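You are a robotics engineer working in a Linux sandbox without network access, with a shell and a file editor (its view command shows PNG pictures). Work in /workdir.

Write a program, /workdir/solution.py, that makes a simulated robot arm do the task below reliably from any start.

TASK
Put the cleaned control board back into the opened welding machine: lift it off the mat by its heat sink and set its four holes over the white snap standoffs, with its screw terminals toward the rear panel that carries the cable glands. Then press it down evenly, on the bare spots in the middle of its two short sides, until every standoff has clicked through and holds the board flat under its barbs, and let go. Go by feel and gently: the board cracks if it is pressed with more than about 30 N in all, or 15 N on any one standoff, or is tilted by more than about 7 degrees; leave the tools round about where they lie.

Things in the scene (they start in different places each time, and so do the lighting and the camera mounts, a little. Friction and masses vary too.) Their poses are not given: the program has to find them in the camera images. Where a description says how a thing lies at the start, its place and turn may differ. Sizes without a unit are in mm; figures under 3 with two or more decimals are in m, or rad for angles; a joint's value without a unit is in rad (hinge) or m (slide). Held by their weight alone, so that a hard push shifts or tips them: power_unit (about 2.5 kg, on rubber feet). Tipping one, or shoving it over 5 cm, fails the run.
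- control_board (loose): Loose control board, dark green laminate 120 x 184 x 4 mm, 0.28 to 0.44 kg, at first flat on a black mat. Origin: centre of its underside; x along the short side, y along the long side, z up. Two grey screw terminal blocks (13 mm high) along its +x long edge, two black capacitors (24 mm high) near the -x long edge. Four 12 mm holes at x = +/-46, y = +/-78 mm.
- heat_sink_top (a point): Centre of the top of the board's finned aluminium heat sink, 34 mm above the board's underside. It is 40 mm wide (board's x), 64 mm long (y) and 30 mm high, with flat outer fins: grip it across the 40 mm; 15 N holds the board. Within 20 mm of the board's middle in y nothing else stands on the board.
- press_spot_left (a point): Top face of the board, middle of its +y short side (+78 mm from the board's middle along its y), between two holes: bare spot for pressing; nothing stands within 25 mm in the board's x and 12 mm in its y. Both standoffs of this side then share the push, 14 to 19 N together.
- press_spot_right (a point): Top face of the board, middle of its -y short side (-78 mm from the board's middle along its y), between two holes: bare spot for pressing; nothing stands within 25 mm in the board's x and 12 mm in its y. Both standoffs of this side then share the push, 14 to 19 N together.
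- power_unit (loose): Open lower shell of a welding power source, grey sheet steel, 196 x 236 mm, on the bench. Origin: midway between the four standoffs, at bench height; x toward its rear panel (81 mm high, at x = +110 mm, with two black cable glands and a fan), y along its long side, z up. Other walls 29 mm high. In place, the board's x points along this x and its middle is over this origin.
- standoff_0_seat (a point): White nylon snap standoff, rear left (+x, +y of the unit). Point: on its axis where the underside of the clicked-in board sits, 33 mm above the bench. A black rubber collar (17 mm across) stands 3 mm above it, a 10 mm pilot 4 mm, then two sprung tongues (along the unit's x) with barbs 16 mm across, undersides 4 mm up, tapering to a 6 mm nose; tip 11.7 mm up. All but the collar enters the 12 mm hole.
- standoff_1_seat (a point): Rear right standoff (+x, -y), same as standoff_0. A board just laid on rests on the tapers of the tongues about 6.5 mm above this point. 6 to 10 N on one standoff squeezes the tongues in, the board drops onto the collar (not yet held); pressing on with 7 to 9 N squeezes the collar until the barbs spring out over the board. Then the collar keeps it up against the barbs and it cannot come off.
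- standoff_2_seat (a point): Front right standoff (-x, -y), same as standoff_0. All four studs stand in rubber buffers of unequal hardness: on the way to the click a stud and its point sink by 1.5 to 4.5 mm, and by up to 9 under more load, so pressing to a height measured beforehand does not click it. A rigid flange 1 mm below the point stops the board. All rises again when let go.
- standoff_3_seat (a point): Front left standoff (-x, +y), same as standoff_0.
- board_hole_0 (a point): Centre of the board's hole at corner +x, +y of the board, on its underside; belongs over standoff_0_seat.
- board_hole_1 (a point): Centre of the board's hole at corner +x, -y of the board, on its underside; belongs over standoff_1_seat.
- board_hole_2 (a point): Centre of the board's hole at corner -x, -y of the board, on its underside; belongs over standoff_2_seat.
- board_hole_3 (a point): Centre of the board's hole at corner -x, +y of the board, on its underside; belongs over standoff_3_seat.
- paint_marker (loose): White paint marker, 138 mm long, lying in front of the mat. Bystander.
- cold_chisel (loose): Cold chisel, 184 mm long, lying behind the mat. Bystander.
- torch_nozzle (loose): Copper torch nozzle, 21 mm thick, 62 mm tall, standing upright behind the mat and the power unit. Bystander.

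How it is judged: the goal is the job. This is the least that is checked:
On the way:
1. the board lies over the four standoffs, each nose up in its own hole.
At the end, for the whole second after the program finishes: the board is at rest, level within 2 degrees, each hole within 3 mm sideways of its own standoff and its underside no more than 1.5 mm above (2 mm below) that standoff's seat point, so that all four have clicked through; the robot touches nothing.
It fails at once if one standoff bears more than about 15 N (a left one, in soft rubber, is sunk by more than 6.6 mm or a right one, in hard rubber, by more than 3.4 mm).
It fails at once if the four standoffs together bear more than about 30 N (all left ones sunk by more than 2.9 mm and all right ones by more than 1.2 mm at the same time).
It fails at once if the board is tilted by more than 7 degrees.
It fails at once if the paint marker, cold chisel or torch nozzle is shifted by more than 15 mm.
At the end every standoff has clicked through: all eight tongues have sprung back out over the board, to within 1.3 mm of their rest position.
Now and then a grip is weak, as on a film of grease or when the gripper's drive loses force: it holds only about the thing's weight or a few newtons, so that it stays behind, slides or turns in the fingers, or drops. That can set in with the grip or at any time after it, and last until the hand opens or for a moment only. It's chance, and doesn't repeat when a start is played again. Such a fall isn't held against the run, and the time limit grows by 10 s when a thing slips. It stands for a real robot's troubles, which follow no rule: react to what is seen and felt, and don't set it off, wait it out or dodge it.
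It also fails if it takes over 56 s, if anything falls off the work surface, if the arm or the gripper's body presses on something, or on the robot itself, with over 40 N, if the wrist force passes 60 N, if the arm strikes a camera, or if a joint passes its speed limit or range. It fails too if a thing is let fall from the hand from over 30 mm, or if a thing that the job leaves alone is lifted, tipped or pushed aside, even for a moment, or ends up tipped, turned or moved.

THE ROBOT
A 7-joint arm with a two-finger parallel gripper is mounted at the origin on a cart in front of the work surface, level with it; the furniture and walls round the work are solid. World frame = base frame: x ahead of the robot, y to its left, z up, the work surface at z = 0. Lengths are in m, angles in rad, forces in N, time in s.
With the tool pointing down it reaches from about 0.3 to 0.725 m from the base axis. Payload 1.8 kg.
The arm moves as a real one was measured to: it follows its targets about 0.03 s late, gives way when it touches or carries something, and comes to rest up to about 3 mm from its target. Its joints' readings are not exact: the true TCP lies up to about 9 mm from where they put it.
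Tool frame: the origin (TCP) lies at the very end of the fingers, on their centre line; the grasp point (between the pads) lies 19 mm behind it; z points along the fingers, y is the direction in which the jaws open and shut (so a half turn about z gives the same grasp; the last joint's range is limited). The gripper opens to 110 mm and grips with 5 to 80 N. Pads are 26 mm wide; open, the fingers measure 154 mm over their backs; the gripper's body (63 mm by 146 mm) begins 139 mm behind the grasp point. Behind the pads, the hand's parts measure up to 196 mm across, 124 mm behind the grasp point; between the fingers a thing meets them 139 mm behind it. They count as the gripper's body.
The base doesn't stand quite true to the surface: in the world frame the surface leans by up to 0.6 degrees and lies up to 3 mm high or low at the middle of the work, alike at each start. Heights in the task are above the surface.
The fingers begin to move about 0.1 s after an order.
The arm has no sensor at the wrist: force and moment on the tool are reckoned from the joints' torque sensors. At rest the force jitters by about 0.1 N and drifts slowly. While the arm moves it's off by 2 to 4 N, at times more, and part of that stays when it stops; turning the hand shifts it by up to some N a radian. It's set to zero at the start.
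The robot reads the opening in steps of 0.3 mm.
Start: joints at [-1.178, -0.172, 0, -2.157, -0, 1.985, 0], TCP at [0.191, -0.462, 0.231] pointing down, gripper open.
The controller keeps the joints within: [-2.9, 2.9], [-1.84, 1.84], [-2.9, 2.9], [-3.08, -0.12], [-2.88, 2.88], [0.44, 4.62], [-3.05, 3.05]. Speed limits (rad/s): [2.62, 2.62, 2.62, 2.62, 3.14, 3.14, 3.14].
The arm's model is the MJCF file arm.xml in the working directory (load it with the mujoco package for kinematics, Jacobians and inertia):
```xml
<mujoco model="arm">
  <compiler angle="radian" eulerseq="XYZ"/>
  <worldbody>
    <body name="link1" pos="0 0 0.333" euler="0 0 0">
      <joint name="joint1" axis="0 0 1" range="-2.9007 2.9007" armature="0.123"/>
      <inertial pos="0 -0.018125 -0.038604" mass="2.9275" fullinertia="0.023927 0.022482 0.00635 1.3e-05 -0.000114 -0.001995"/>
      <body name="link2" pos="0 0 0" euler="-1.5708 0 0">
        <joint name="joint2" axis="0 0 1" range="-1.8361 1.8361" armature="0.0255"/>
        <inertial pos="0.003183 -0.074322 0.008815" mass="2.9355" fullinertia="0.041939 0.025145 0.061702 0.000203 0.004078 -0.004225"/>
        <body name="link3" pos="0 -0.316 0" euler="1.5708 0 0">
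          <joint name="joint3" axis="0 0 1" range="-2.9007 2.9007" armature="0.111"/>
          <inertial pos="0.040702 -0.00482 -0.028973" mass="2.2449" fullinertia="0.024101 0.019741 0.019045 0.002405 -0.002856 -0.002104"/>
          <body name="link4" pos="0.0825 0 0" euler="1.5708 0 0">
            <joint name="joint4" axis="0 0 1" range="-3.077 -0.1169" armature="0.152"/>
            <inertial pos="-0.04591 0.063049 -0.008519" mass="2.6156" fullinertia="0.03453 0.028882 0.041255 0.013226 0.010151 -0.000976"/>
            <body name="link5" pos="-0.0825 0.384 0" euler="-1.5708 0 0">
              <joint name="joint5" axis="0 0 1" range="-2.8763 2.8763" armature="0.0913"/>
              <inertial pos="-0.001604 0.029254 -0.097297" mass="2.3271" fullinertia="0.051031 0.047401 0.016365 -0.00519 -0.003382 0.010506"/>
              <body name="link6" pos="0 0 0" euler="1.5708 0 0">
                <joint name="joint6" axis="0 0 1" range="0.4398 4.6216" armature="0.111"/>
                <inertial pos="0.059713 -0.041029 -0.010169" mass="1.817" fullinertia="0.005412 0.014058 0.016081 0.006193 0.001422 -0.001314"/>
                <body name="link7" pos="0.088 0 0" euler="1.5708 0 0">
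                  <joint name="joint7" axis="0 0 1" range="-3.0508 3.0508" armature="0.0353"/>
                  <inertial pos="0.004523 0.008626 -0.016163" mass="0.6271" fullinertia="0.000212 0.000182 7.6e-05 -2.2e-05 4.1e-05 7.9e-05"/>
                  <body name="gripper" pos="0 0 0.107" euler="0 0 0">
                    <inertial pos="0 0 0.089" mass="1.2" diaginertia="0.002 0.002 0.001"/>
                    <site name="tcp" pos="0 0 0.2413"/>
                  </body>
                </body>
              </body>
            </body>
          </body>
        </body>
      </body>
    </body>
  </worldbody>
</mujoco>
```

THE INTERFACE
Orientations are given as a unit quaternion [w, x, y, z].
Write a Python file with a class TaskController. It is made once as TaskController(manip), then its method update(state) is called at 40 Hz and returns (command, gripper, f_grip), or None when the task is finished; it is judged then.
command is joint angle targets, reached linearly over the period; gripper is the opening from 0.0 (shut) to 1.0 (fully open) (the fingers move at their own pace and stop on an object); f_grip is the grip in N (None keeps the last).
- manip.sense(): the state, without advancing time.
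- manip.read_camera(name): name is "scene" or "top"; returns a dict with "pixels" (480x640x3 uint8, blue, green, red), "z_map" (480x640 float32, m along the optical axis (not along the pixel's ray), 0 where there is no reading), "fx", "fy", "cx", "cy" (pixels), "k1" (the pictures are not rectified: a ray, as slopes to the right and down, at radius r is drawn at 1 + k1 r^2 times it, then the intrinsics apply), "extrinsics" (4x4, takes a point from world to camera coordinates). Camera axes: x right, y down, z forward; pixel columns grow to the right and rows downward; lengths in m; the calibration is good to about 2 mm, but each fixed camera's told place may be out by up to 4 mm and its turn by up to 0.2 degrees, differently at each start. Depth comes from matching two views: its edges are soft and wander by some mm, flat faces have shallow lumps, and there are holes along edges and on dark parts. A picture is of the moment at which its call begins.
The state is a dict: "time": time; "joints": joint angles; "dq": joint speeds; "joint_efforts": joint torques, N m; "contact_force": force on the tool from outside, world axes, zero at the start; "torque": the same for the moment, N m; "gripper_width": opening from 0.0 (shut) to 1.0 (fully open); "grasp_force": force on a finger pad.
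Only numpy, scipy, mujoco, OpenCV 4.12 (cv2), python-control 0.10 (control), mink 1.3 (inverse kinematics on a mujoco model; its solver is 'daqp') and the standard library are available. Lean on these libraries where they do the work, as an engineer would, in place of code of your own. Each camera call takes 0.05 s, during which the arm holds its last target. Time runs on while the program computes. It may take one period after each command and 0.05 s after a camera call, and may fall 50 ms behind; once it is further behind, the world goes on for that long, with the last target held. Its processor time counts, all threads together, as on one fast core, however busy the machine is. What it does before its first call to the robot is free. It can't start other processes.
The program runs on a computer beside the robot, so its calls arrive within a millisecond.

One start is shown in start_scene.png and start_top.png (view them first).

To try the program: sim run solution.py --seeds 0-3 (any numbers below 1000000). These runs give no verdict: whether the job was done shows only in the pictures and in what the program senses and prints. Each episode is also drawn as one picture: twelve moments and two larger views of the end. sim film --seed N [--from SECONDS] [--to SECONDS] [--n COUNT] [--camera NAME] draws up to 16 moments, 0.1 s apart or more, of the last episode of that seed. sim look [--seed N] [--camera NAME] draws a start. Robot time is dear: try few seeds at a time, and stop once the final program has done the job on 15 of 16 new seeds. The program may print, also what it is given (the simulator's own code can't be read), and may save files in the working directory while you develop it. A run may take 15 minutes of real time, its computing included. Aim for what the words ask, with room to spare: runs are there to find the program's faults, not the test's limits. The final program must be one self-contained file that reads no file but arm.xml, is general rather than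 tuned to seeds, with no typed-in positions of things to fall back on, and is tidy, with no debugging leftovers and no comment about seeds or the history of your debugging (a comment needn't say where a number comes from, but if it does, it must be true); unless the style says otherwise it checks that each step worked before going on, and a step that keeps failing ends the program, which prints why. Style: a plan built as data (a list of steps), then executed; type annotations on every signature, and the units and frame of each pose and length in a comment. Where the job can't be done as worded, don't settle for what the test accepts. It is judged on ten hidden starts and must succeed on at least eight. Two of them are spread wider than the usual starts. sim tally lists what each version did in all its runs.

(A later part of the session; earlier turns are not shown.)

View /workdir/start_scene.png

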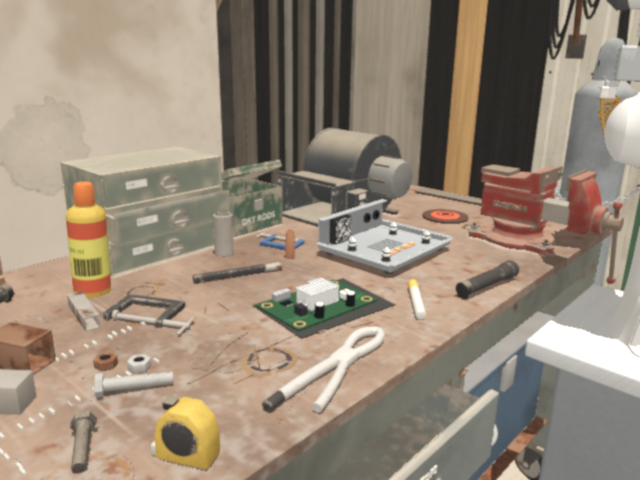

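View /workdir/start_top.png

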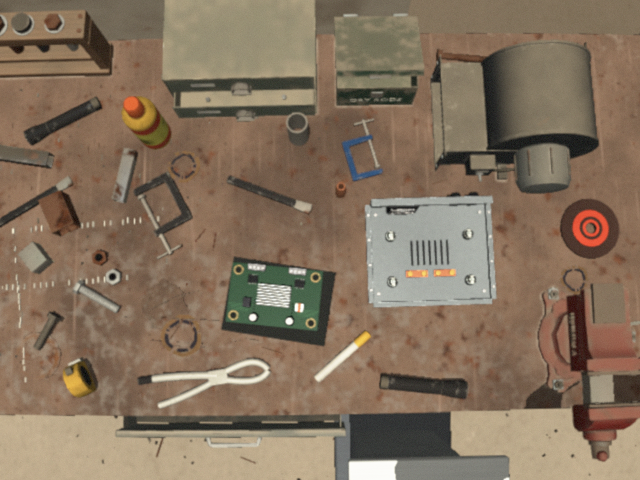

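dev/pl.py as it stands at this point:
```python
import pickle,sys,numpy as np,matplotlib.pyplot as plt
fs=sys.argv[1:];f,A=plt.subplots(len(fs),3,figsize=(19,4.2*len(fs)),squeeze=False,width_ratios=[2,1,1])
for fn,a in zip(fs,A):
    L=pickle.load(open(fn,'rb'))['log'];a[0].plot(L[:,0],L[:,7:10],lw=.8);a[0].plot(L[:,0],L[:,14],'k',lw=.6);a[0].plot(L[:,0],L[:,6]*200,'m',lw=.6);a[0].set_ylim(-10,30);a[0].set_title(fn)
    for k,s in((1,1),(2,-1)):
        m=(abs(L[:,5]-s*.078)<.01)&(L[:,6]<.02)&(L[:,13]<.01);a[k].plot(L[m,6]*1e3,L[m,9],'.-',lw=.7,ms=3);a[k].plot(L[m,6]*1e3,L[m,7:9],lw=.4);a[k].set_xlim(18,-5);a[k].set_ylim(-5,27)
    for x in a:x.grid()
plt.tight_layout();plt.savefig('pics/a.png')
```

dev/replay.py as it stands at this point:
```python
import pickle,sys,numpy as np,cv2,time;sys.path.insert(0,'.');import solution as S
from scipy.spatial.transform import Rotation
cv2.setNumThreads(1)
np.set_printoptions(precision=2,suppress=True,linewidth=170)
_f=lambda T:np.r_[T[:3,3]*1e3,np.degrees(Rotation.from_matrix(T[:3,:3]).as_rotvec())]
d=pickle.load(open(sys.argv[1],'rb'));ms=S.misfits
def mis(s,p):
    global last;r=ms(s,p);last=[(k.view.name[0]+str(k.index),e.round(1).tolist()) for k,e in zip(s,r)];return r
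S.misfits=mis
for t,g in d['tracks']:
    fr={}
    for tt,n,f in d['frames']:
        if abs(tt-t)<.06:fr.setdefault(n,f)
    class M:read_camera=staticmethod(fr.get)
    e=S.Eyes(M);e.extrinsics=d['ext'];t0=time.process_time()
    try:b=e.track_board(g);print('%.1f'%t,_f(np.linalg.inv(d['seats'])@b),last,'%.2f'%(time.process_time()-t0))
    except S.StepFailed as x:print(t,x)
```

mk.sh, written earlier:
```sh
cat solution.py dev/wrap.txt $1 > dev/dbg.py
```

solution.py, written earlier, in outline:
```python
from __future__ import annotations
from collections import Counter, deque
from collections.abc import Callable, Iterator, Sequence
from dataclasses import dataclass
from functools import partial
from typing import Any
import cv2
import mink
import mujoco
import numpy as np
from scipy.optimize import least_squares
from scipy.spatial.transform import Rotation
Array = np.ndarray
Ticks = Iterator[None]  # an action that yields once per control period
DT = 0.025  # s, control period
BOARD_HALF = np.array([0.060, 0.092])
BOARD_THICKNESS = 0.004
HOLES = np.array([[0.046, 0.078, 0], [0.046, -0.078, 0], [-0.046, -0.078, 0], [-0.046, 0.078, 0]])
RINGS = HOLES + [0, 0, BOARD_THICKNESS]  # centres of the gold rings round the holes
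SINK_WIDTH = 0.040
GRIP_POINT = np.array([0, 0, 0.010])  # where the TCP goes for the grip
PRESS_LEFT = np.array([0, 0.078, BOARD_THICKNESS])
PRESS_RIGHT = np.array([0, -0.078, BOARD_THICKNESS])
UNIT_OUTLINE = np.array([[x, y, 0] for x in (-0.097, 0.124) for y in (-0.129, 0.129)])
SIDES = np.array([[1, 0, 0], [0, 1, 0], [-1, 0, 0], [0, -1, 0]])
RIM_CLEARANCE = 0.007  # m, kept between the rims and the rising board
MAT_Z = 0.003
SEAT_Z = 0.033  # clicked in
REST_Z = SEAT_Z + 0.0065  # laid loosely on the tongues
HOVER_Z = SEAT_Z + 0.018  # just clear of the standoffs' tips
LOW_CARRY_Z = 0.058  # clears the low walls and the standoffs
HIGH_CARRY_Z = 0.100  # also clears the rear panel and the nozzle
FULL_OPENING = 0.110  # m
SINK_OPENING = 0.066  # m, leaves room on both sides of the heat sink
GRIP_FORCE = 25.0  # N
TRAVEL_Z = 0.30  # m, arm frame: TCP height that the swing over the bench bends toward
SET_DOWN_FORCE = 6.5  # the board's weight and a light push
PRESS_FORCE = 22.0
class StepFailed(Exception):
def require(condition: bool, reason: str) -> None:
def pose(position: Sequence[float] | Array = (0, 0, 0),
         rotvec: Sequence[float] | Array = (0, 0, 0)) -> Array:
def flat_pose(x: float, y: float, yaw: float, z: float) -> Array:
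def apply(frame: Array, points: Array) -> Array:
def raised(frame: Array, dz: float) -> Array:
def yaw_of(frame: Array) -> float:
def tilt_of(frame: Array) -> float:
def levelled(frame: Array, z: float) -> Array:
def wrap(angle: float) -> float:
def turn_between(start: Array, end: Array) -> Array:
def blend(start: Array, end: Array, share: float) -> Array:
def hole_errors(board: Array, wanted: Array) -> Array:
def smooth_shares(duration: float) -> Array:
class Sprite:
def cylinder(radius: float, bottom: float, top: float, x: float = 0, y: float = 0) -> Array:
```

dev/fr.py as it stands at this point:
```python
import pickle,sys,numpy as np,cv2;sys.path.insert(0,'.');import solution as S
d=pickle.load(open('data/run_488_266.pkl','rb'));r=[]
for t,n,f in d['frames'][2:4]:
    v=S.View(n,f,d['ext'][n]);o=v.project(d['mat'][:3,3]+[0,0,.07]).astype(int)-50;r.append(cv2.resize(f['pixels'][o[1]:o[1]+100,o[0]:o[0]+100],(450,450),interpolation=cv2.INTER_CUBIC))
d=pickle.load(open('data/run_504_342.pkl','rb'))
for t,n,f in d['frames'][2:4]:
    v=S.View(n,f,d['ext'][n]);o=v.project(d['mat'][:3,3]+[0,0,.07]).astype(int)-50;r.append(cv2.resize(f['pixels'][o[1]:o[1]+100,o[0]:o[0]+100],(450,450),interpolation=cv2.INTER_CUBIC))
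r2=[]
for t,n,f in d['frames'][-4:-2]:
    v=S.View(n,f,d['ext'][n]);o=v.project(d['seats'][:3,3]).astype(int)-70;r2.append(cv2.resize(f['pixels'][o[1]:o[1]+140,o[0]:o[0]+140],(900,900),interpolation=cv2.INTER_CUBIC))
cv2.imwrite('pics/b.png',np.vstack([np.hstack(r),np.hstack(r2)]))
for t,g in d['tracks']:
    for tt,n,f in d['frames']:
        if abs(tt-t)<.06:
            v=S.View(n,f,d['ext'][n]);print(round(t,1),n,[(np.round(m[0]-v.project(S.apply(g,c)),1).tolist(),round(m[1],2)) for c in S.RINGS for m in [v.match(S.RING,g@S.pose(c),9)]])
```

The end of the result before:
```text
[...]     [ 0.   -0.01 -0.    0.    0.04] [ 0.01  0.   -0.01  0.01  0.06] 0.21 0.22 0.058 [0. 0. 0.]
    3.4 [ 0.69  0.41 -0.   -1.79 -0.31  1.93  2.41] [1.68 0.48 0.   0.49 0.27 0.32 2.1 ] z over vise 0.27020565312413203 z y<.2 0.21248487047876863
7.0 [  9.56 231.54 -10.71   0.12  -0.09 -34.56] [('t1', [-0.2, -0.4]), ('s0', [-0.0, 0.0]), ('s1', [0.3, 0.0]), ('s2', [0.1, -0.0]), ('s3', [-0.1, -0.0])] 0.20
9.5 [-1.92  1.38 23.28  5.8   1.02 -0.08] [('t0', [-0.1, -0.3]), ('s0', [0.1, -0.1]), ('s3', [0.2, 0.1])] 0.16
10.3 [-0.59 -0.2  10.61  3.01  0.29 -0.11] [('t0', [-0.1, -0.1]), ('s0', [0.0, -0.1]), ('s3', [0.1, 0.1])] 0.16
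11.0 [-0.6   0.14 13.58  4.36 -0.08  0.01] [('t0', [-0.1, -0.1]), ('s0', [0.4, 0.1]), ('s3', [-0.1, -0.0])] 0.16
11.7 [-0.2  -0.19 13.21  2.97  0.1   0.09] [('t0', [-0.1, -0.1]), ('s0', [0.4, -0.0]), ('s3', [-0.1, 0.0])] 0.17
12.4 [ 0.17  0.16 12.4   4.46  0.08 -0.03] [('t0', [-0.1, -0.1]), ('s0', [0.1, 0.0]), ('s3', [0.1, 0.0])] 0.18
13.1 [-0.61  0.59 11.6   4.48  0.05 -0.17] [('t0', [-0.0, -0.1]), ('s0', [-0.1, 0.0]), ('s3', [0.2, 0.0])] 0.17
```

```bash
cd /workdir; sh dev/mk.sh; sim run dev/dbg.py --seeds 0-1; python dev/pl.py data/run_488* data/run_50*
```

View /workdir/pics/a.png

```text
seed 0: ran (16.09 s, 0.62 s of it while the program computed)
  peaks (forces smoothed over 0.04 s; joint_speed as a share of its limit): {'wrist_N': 5.18, 'joint_speed': 0.68}
  printed:
      0.3 s  survey: done
          shift [0. 0. 0.] + [-3.52 -3.15 -0.3 ]
      5.0 s  find the hand: done
      7.2 s  grasp: done
          t 8.1 board-guess [-1.77 -0.17 -2.84  1.49  0.16  0.06]  in seats [ -9.66 312.26 -13.77   1.54   0.08   2.73]
      8.1 s  lift: done
          t 11.5 board-guess [-1.81  2.71 -2.31 -0.01  0.16  0.04]  in seats [-2.13  3.19 22.84  0.12  0.18  0.07]
     11.5 s  carry: done
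          t 12.4 board-guess [ 0.01  0.2  -0.12 -0.02  0.15  0.06]  in seats [ 0.88  0.37 17.76 -0.    0.12  0.05]
     12.4 s  align: done
    set down too little of the board is in sight
    data/run_488_266.pkl board [488.25 266.91   3.     0.     0.     6.03] unit [514.99 -44.26  33.     0.     0.     3.35]
seed 1: ran (39.99 s, 0.79 s of it while the program computed)
  peaks (forces smoothed over 0.04 s; joint_speed as a share of its limit): {'wrist_N': 22.56, 'joint_speed': 0.68}
  printed:
      0.3 s  survey: done
          shift [0. 0. 0.] + [-3.43 -0.67 -0.59]
      5.0 s  find the hand: done
      7.2 s  grasp: done
          t 8.9 board-guess [-0.3   0.07 -0.4  -0.18 -0.04  0.  ]  in seats [  6.78 246.5  -11.47  -0.07   0.03 -34.65]
      8.9 s  lift: done
          t 12.0 board-guess [-1.94  2.11 -0.85 -0.01  0.27 -0.02]  in seats [-2.16  1.8  24.11 -0.03  0.35 -0.08]
     12.0 s  carry: done
          t 13.0 board-guess [ 0.02  0.58  0.09 -0.02  0.22 -0.03]  in seats [-0.18  0.62 18.05 -0.03  0.2  -0.03]
     13.0 s  align: done
          t 15.1 board-guess [ 0.14 -0.18 -0.85 -0.02  0.12 -0.05]  in seats [-0.02  0.28  6.04 -0.04  0.38 -0.07]
     15.1 s  set down: done
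          t 16.6 board-guess [ 0.07  0.37 -0.23 -0.02  0.08 -0.04]  in seats [ 0.07  0.37  6.27 -0.02  0.08 -0.04]
     16.6 s  release: done
          shift [-5.85  1.56 -2.61] + [ 0.09 -0.66  0.08]
     27.8 s  press left: done
          shift [-5.77  0.89 -2.52] + [-0.16  1.2  -2.19]
     38.6 s  press right: done
    data/run_504_342.pkl board [504.97 342.29   3.     0.     0.   -24.34] unit [539.27 112.98  33.     0.     0.    10.22]
seed 0 drawn, picture: /workdir/pics/film_11_0.png
seed 1 drawn, picture: /workdir/pics/film_11_1.png
2 run
```

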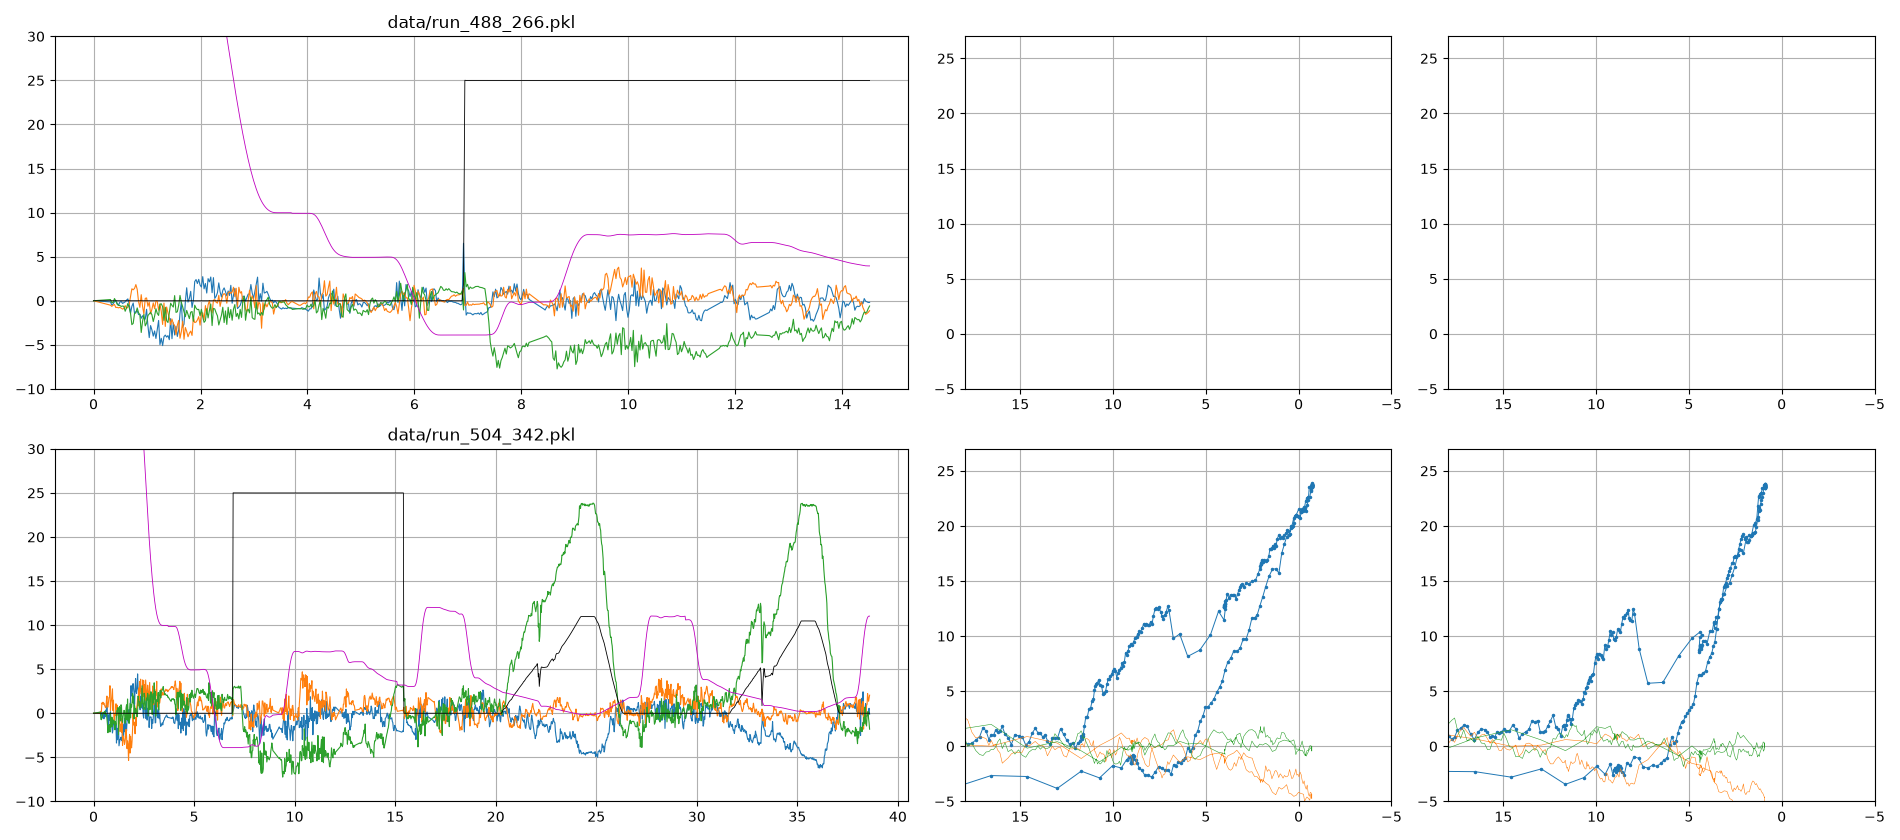

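```bash
cd /workdir; python dev/replay.py data/run_488_266.pkl;python dev/replay.py data/run_504_342.pkl; cat > dev/fr3.py <<'E'
import pickle,sys,numpy as np,cv2;sys.path.insert(0,'.');import solution as S
rows=[]
for fn,ks in (('data/run_488_266.pkl',[-4]),('data/run_504_342.pkl',[-8,-2])):
  d=pickle.load(open(fn,'rb'))
  for k in ks:
    r=[]
    for t,n,f in d['frames'][k:][:2]:
        v=S.View(n,f,d['ext'][n]);o=v.project(d['seats'][:3,3]).astype(int)-[65,35];r.append(cv2.resize(f['pixels'][o[1]:o[1]+70,o[0]:o[0]+130],None,fx=7,fy=7,interpolation=cv2.INTER_CUBIC))
        g=S.levelled(d['seats'],S.REST_Z if k!=-2 else S.SEAT_Z);print(n,[(np.round(m[0]-v.project(S.apply(g,c)),1).tolist(),round(m[1],2)) for c in S.RINGS for m in [v.match(S.RING,g@S.pose(c),4)]])
    rows.append(np.hstack(r))
cv2.imwrite('pics/b.png',np.vstack(rows))
import matplotlib.pyplot as plt
L=d['log'];f,a=plt.subplots(1,2,figsize=(18,8))
for k,s in((0,1),(1,-1)):
    m=(abs(L[:,5]-s*.078)<.01)&(L[:,6]<.014)&(L[:,13]<.01);a[k].plot(L[m,6]*1e3,L[m,14]*2,'.-');a[k].plot(L[m,6]*1e3,L[m,9],lw=.5);a[k].plot(L[m,6]*1e3,L[m,4]*1e3,lw=.5);a[k].invert_xaxis();a[k].grid()
plt.tight_layout();plt.savefig('pics/a.png')
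E
python dev/fr3.py
```

View /workdir/pics/b.png

View /workdir/pics/a.png

```text
8.1 [ -9.66 312.26 -13.77   1.54   0.08   2.73] [('t1', [0.0, 0.0]), ('s0', [-0.0, -0.0]), ('s3', [-0.0, 0.0])] 0.22
11.5 [-2.13  3.19 22.84  0.12  0.18  0.07] [('t0', [0.0, 0.0]), ('s0', [0.0, -0.0]), ('s3', [-0.0, 0.0])] 0.15
12.4 [ 0.88  0.37 17.76 -0.    0.12  0.05] [('t0', [-0.0, 0.0]), ('s0', [0.1, -0.0]), ('s3', [-0.1, 0.0])] 0.15
14.5083 too little of the board is in sight
8.9 [  6.78 246.5  -11.47  -0.07   0.03 -34.65] [('t1', [-0.1, -0.1]), ('s0', [-0.0, 0.0]), ('s1', [0.1, 0.0]), ('s2', [0.1, 0.0]), ('s3', [-0.0, -0.0])] 0.21
12.0 [-2.16  1.8  24.11 -0.03  0.35 -0.08] [('t0', [-0.0, -0.0]), ('s0', [-0.1, -0.1]), ('s3', [0.1, 0.1])] 0.15
13.0 [-0.18  0.62 18.05 -0.03  0.2  -0.03] [('t0', [-0.1, -0.1]), ('s0', [0.1, -0.0]), ('s3', [0.1, 0.0])] 0.15
15.1 [-0.02  0.28  6.04 -0.04  0.38 -0.07] [('t0', [-0.1, -0.2]), ('s0', [0.1, -0.0]), ('s3', [0.1, 0.0])] 0.16
16.6 [ 0.07  0.37  6.27 -0.02  0.08 -0.04] [('t0', [-0.2, -0.2]), ('s0', [0.1, -0.0]), ('s3', [0.1, 0.0])] 0.17
top [([-0.2, 0.0], 0.96), ([1.2, -1.5], 0.14), ([0.0, -2.4], 0.18), ([1.7, -0.9], 0.28)]
scene [([-0.1, 0.3], 0.85), ([-3.4, 0.4], 0.31), ([-0.7, -3.4], 0.39), ([-0.2, 0.2], 0.73)]
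top [([-0.0, 0.2], 0.95), ([2.1, -0.9], 0.21), ([-2.8, 1.8], 0.16), ([0.4, -4.0], 0.29)]
scene [([-0.3, 0.2], 0.88), ([-4.0, 3.0], 0.38), ([-0.1, -0.1], 0.71), ([-0.3, 0.1], 0.91)]
top [([0.0, -0.2], 0.91), ([-0.3, -0.1], 0.73), ([0.7, -2.5], 0.0), ([0.0, -0.2], 0.91)]
scene [([-0.6, 0.3], 0.7), ([2.9, 0.5], 0.47), ([-0.7, -0.0], 0.83), ([-0.6, 0.3], 0.69)]
```

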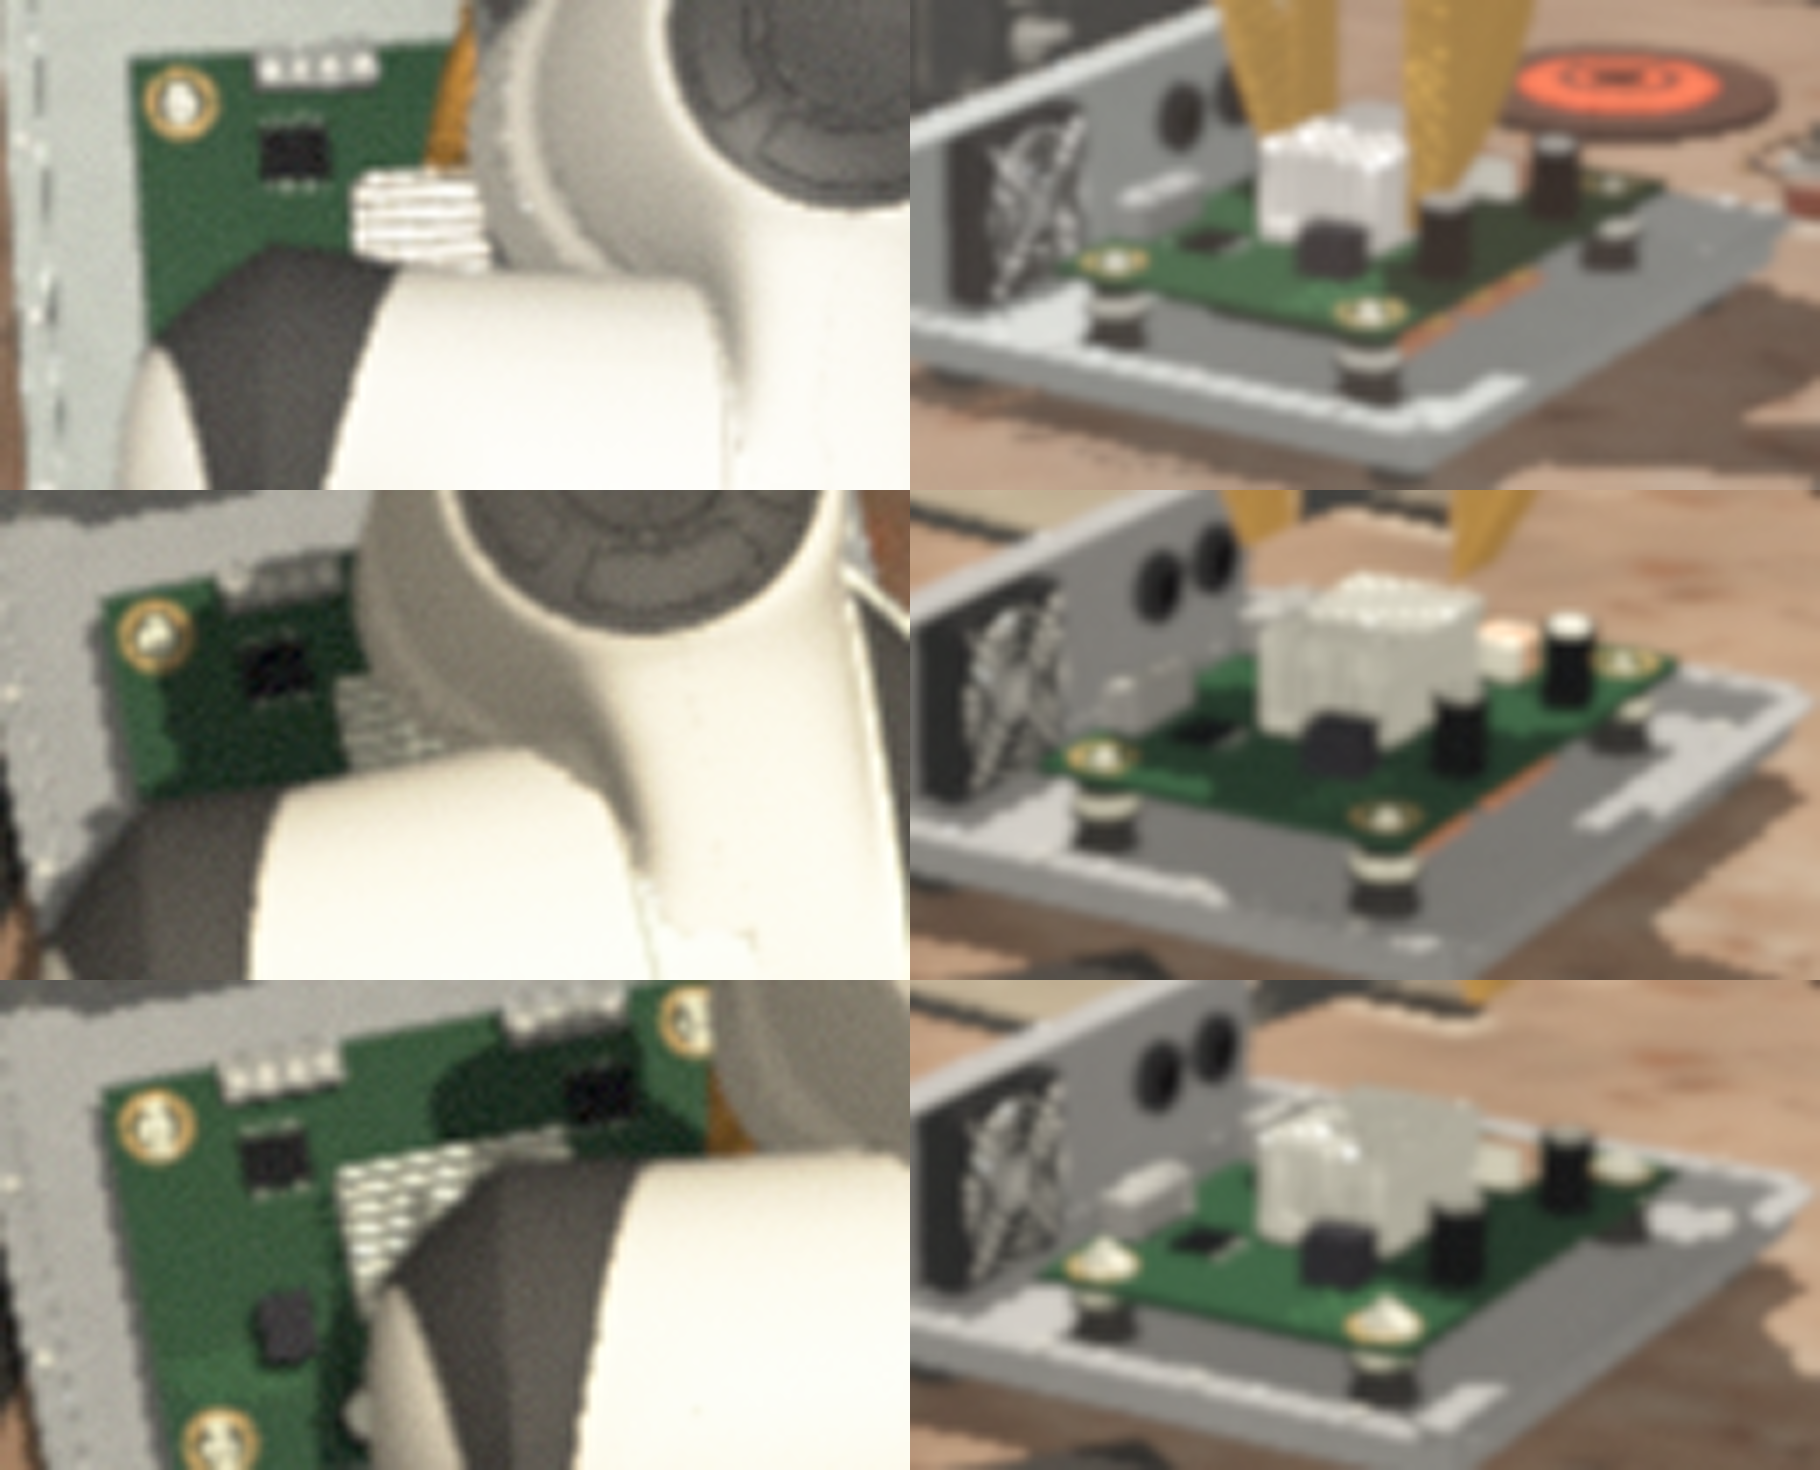

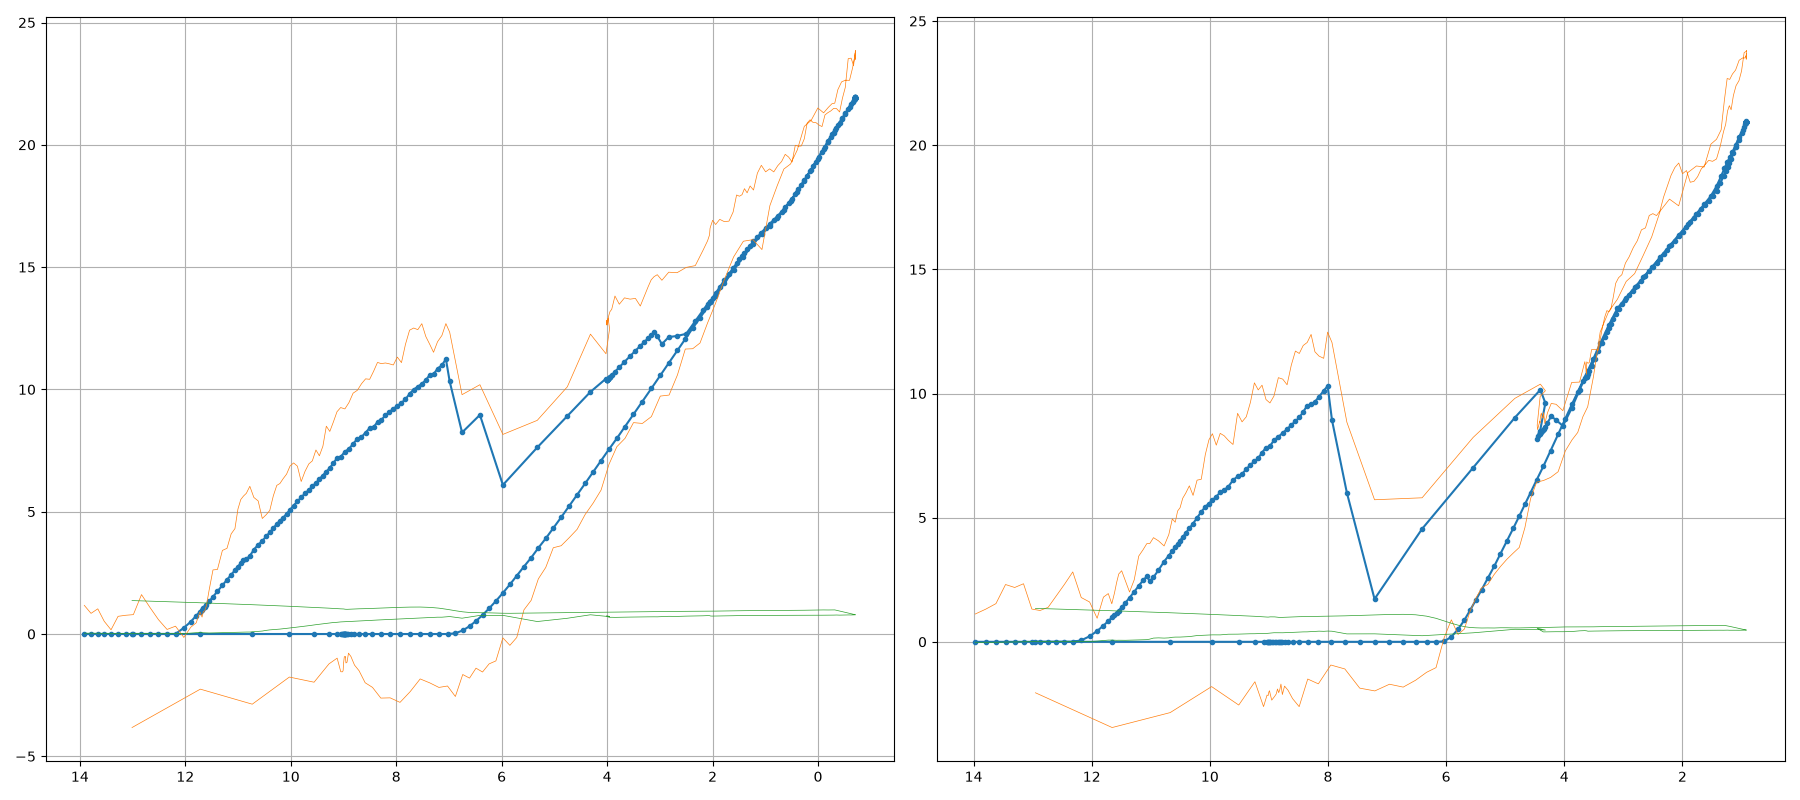

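```bash
cd /workdir; cat > dev/fr4.py <<'E'
import pickle,sys,numpy as np,cv2,dataclasses as dc;sys.path.insert(0,'.');import solution as S
np.set_printoptions(precision=3,suppress=True,linewidth=170)
rows=[]
for fn in sys.argv[1:]:
  d=pickle.load(open(fn,'rb'))
  for i,(t,g) in enumerate(d['tracks']):
    f=[f for tt,n,f in d['frames'] if abs(tt-t)<.06 and n=='scene'][0];v=S.View('scene',f,d['ext']['scene'])
    b,gr,r=cv2.split(f['pixels'].astype('f4'));out=[];ims=[f['pixels']]
    for ch in (v.channels['green'],np.clip((gr-np.maximum(r,b))/(b+gr+r+30),0,.03),np.clip(gr-(r+b)/2,0,12),np.clip((gr-.6*r-.4*b)/(b+gr+r+30),0.005,.04)):
        v.channels['green']=ch;P=np.arange(-4,4.1,.5);sc=[v.match(S.BOARD,g@S.pose(rotvec=(np.radians(p),0,0)),5)[1] for p in P];out.append((P[np.argmax(sc)].item(),round(max(sc),2)));ims.append(cv2.merge([(ch/ch.max()*255).astype('u1')]*3))
    print(fn,t,out);o=v.project(g[:3,3]).astype(int)-[60,25]
    if i<3:rows.append(cv2.resize(np.hstack([x[o[1]:o[1]+55,o[0]:o[0]+120] for x in ims]),None,fx=3,fy=3,interpolation=cv2.INTER_CUBIC))
cv2.imwrite('pics/b.png',np.vstack(rows))
E
python dev/fr4.py data/run_488_266.pkl data/run_504_342.pkl
```

View /workdir/pics/b.png

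```text
data/run_488_266.pkl 8.1417 [(1.0, 0.85), (0.5, 0.89), (1.0, 0.77), (0.5, 0.89)]
data/run_488_266.pkl 11.4917 [(-0.5, 0.82), (-1.5, 0.89), (-0.5, 0.77), (-1.0, 0.89)]
data/run_488_266.pkl 12.4 [(0.5, 0.81), (-1.0, 0.88), (-0.5, 0.77), (-1.0, 0.88)]
data/run_488_266.pkl 14.5083 [(0.5, 0.79), (0.0, 0.86), (1.5, 0.8), (0.5, 0.9)]
data/run_504_342.pkl 8.9167 [(0.0, 0.91), (0.0, 0.87), (0.0, 0.7), (0.0, 0.86)]
data/run_504_342.pkl 12.0333 [(0.5, 0.89), (0.0, 0.88), (0.5, 0.72), (-0.5, 0.86)]
data/run_504_342.pkl 13.0 [(1.0, 0.88), (0.0, 0.86), (1.0, 0.71), (0.0, 0.85)]
data/run_504_342.pkl 15.1083 [(0.0, 0.89), (0.0, 0.87), (0.5, 0.72), (-0.5, 0.88)]
data/run_504_342.pkl 16.6333 [(0.0, 0.9), (-0.5, 0.87), (0.0, 0.78), (-0.5, 0.87)]
```

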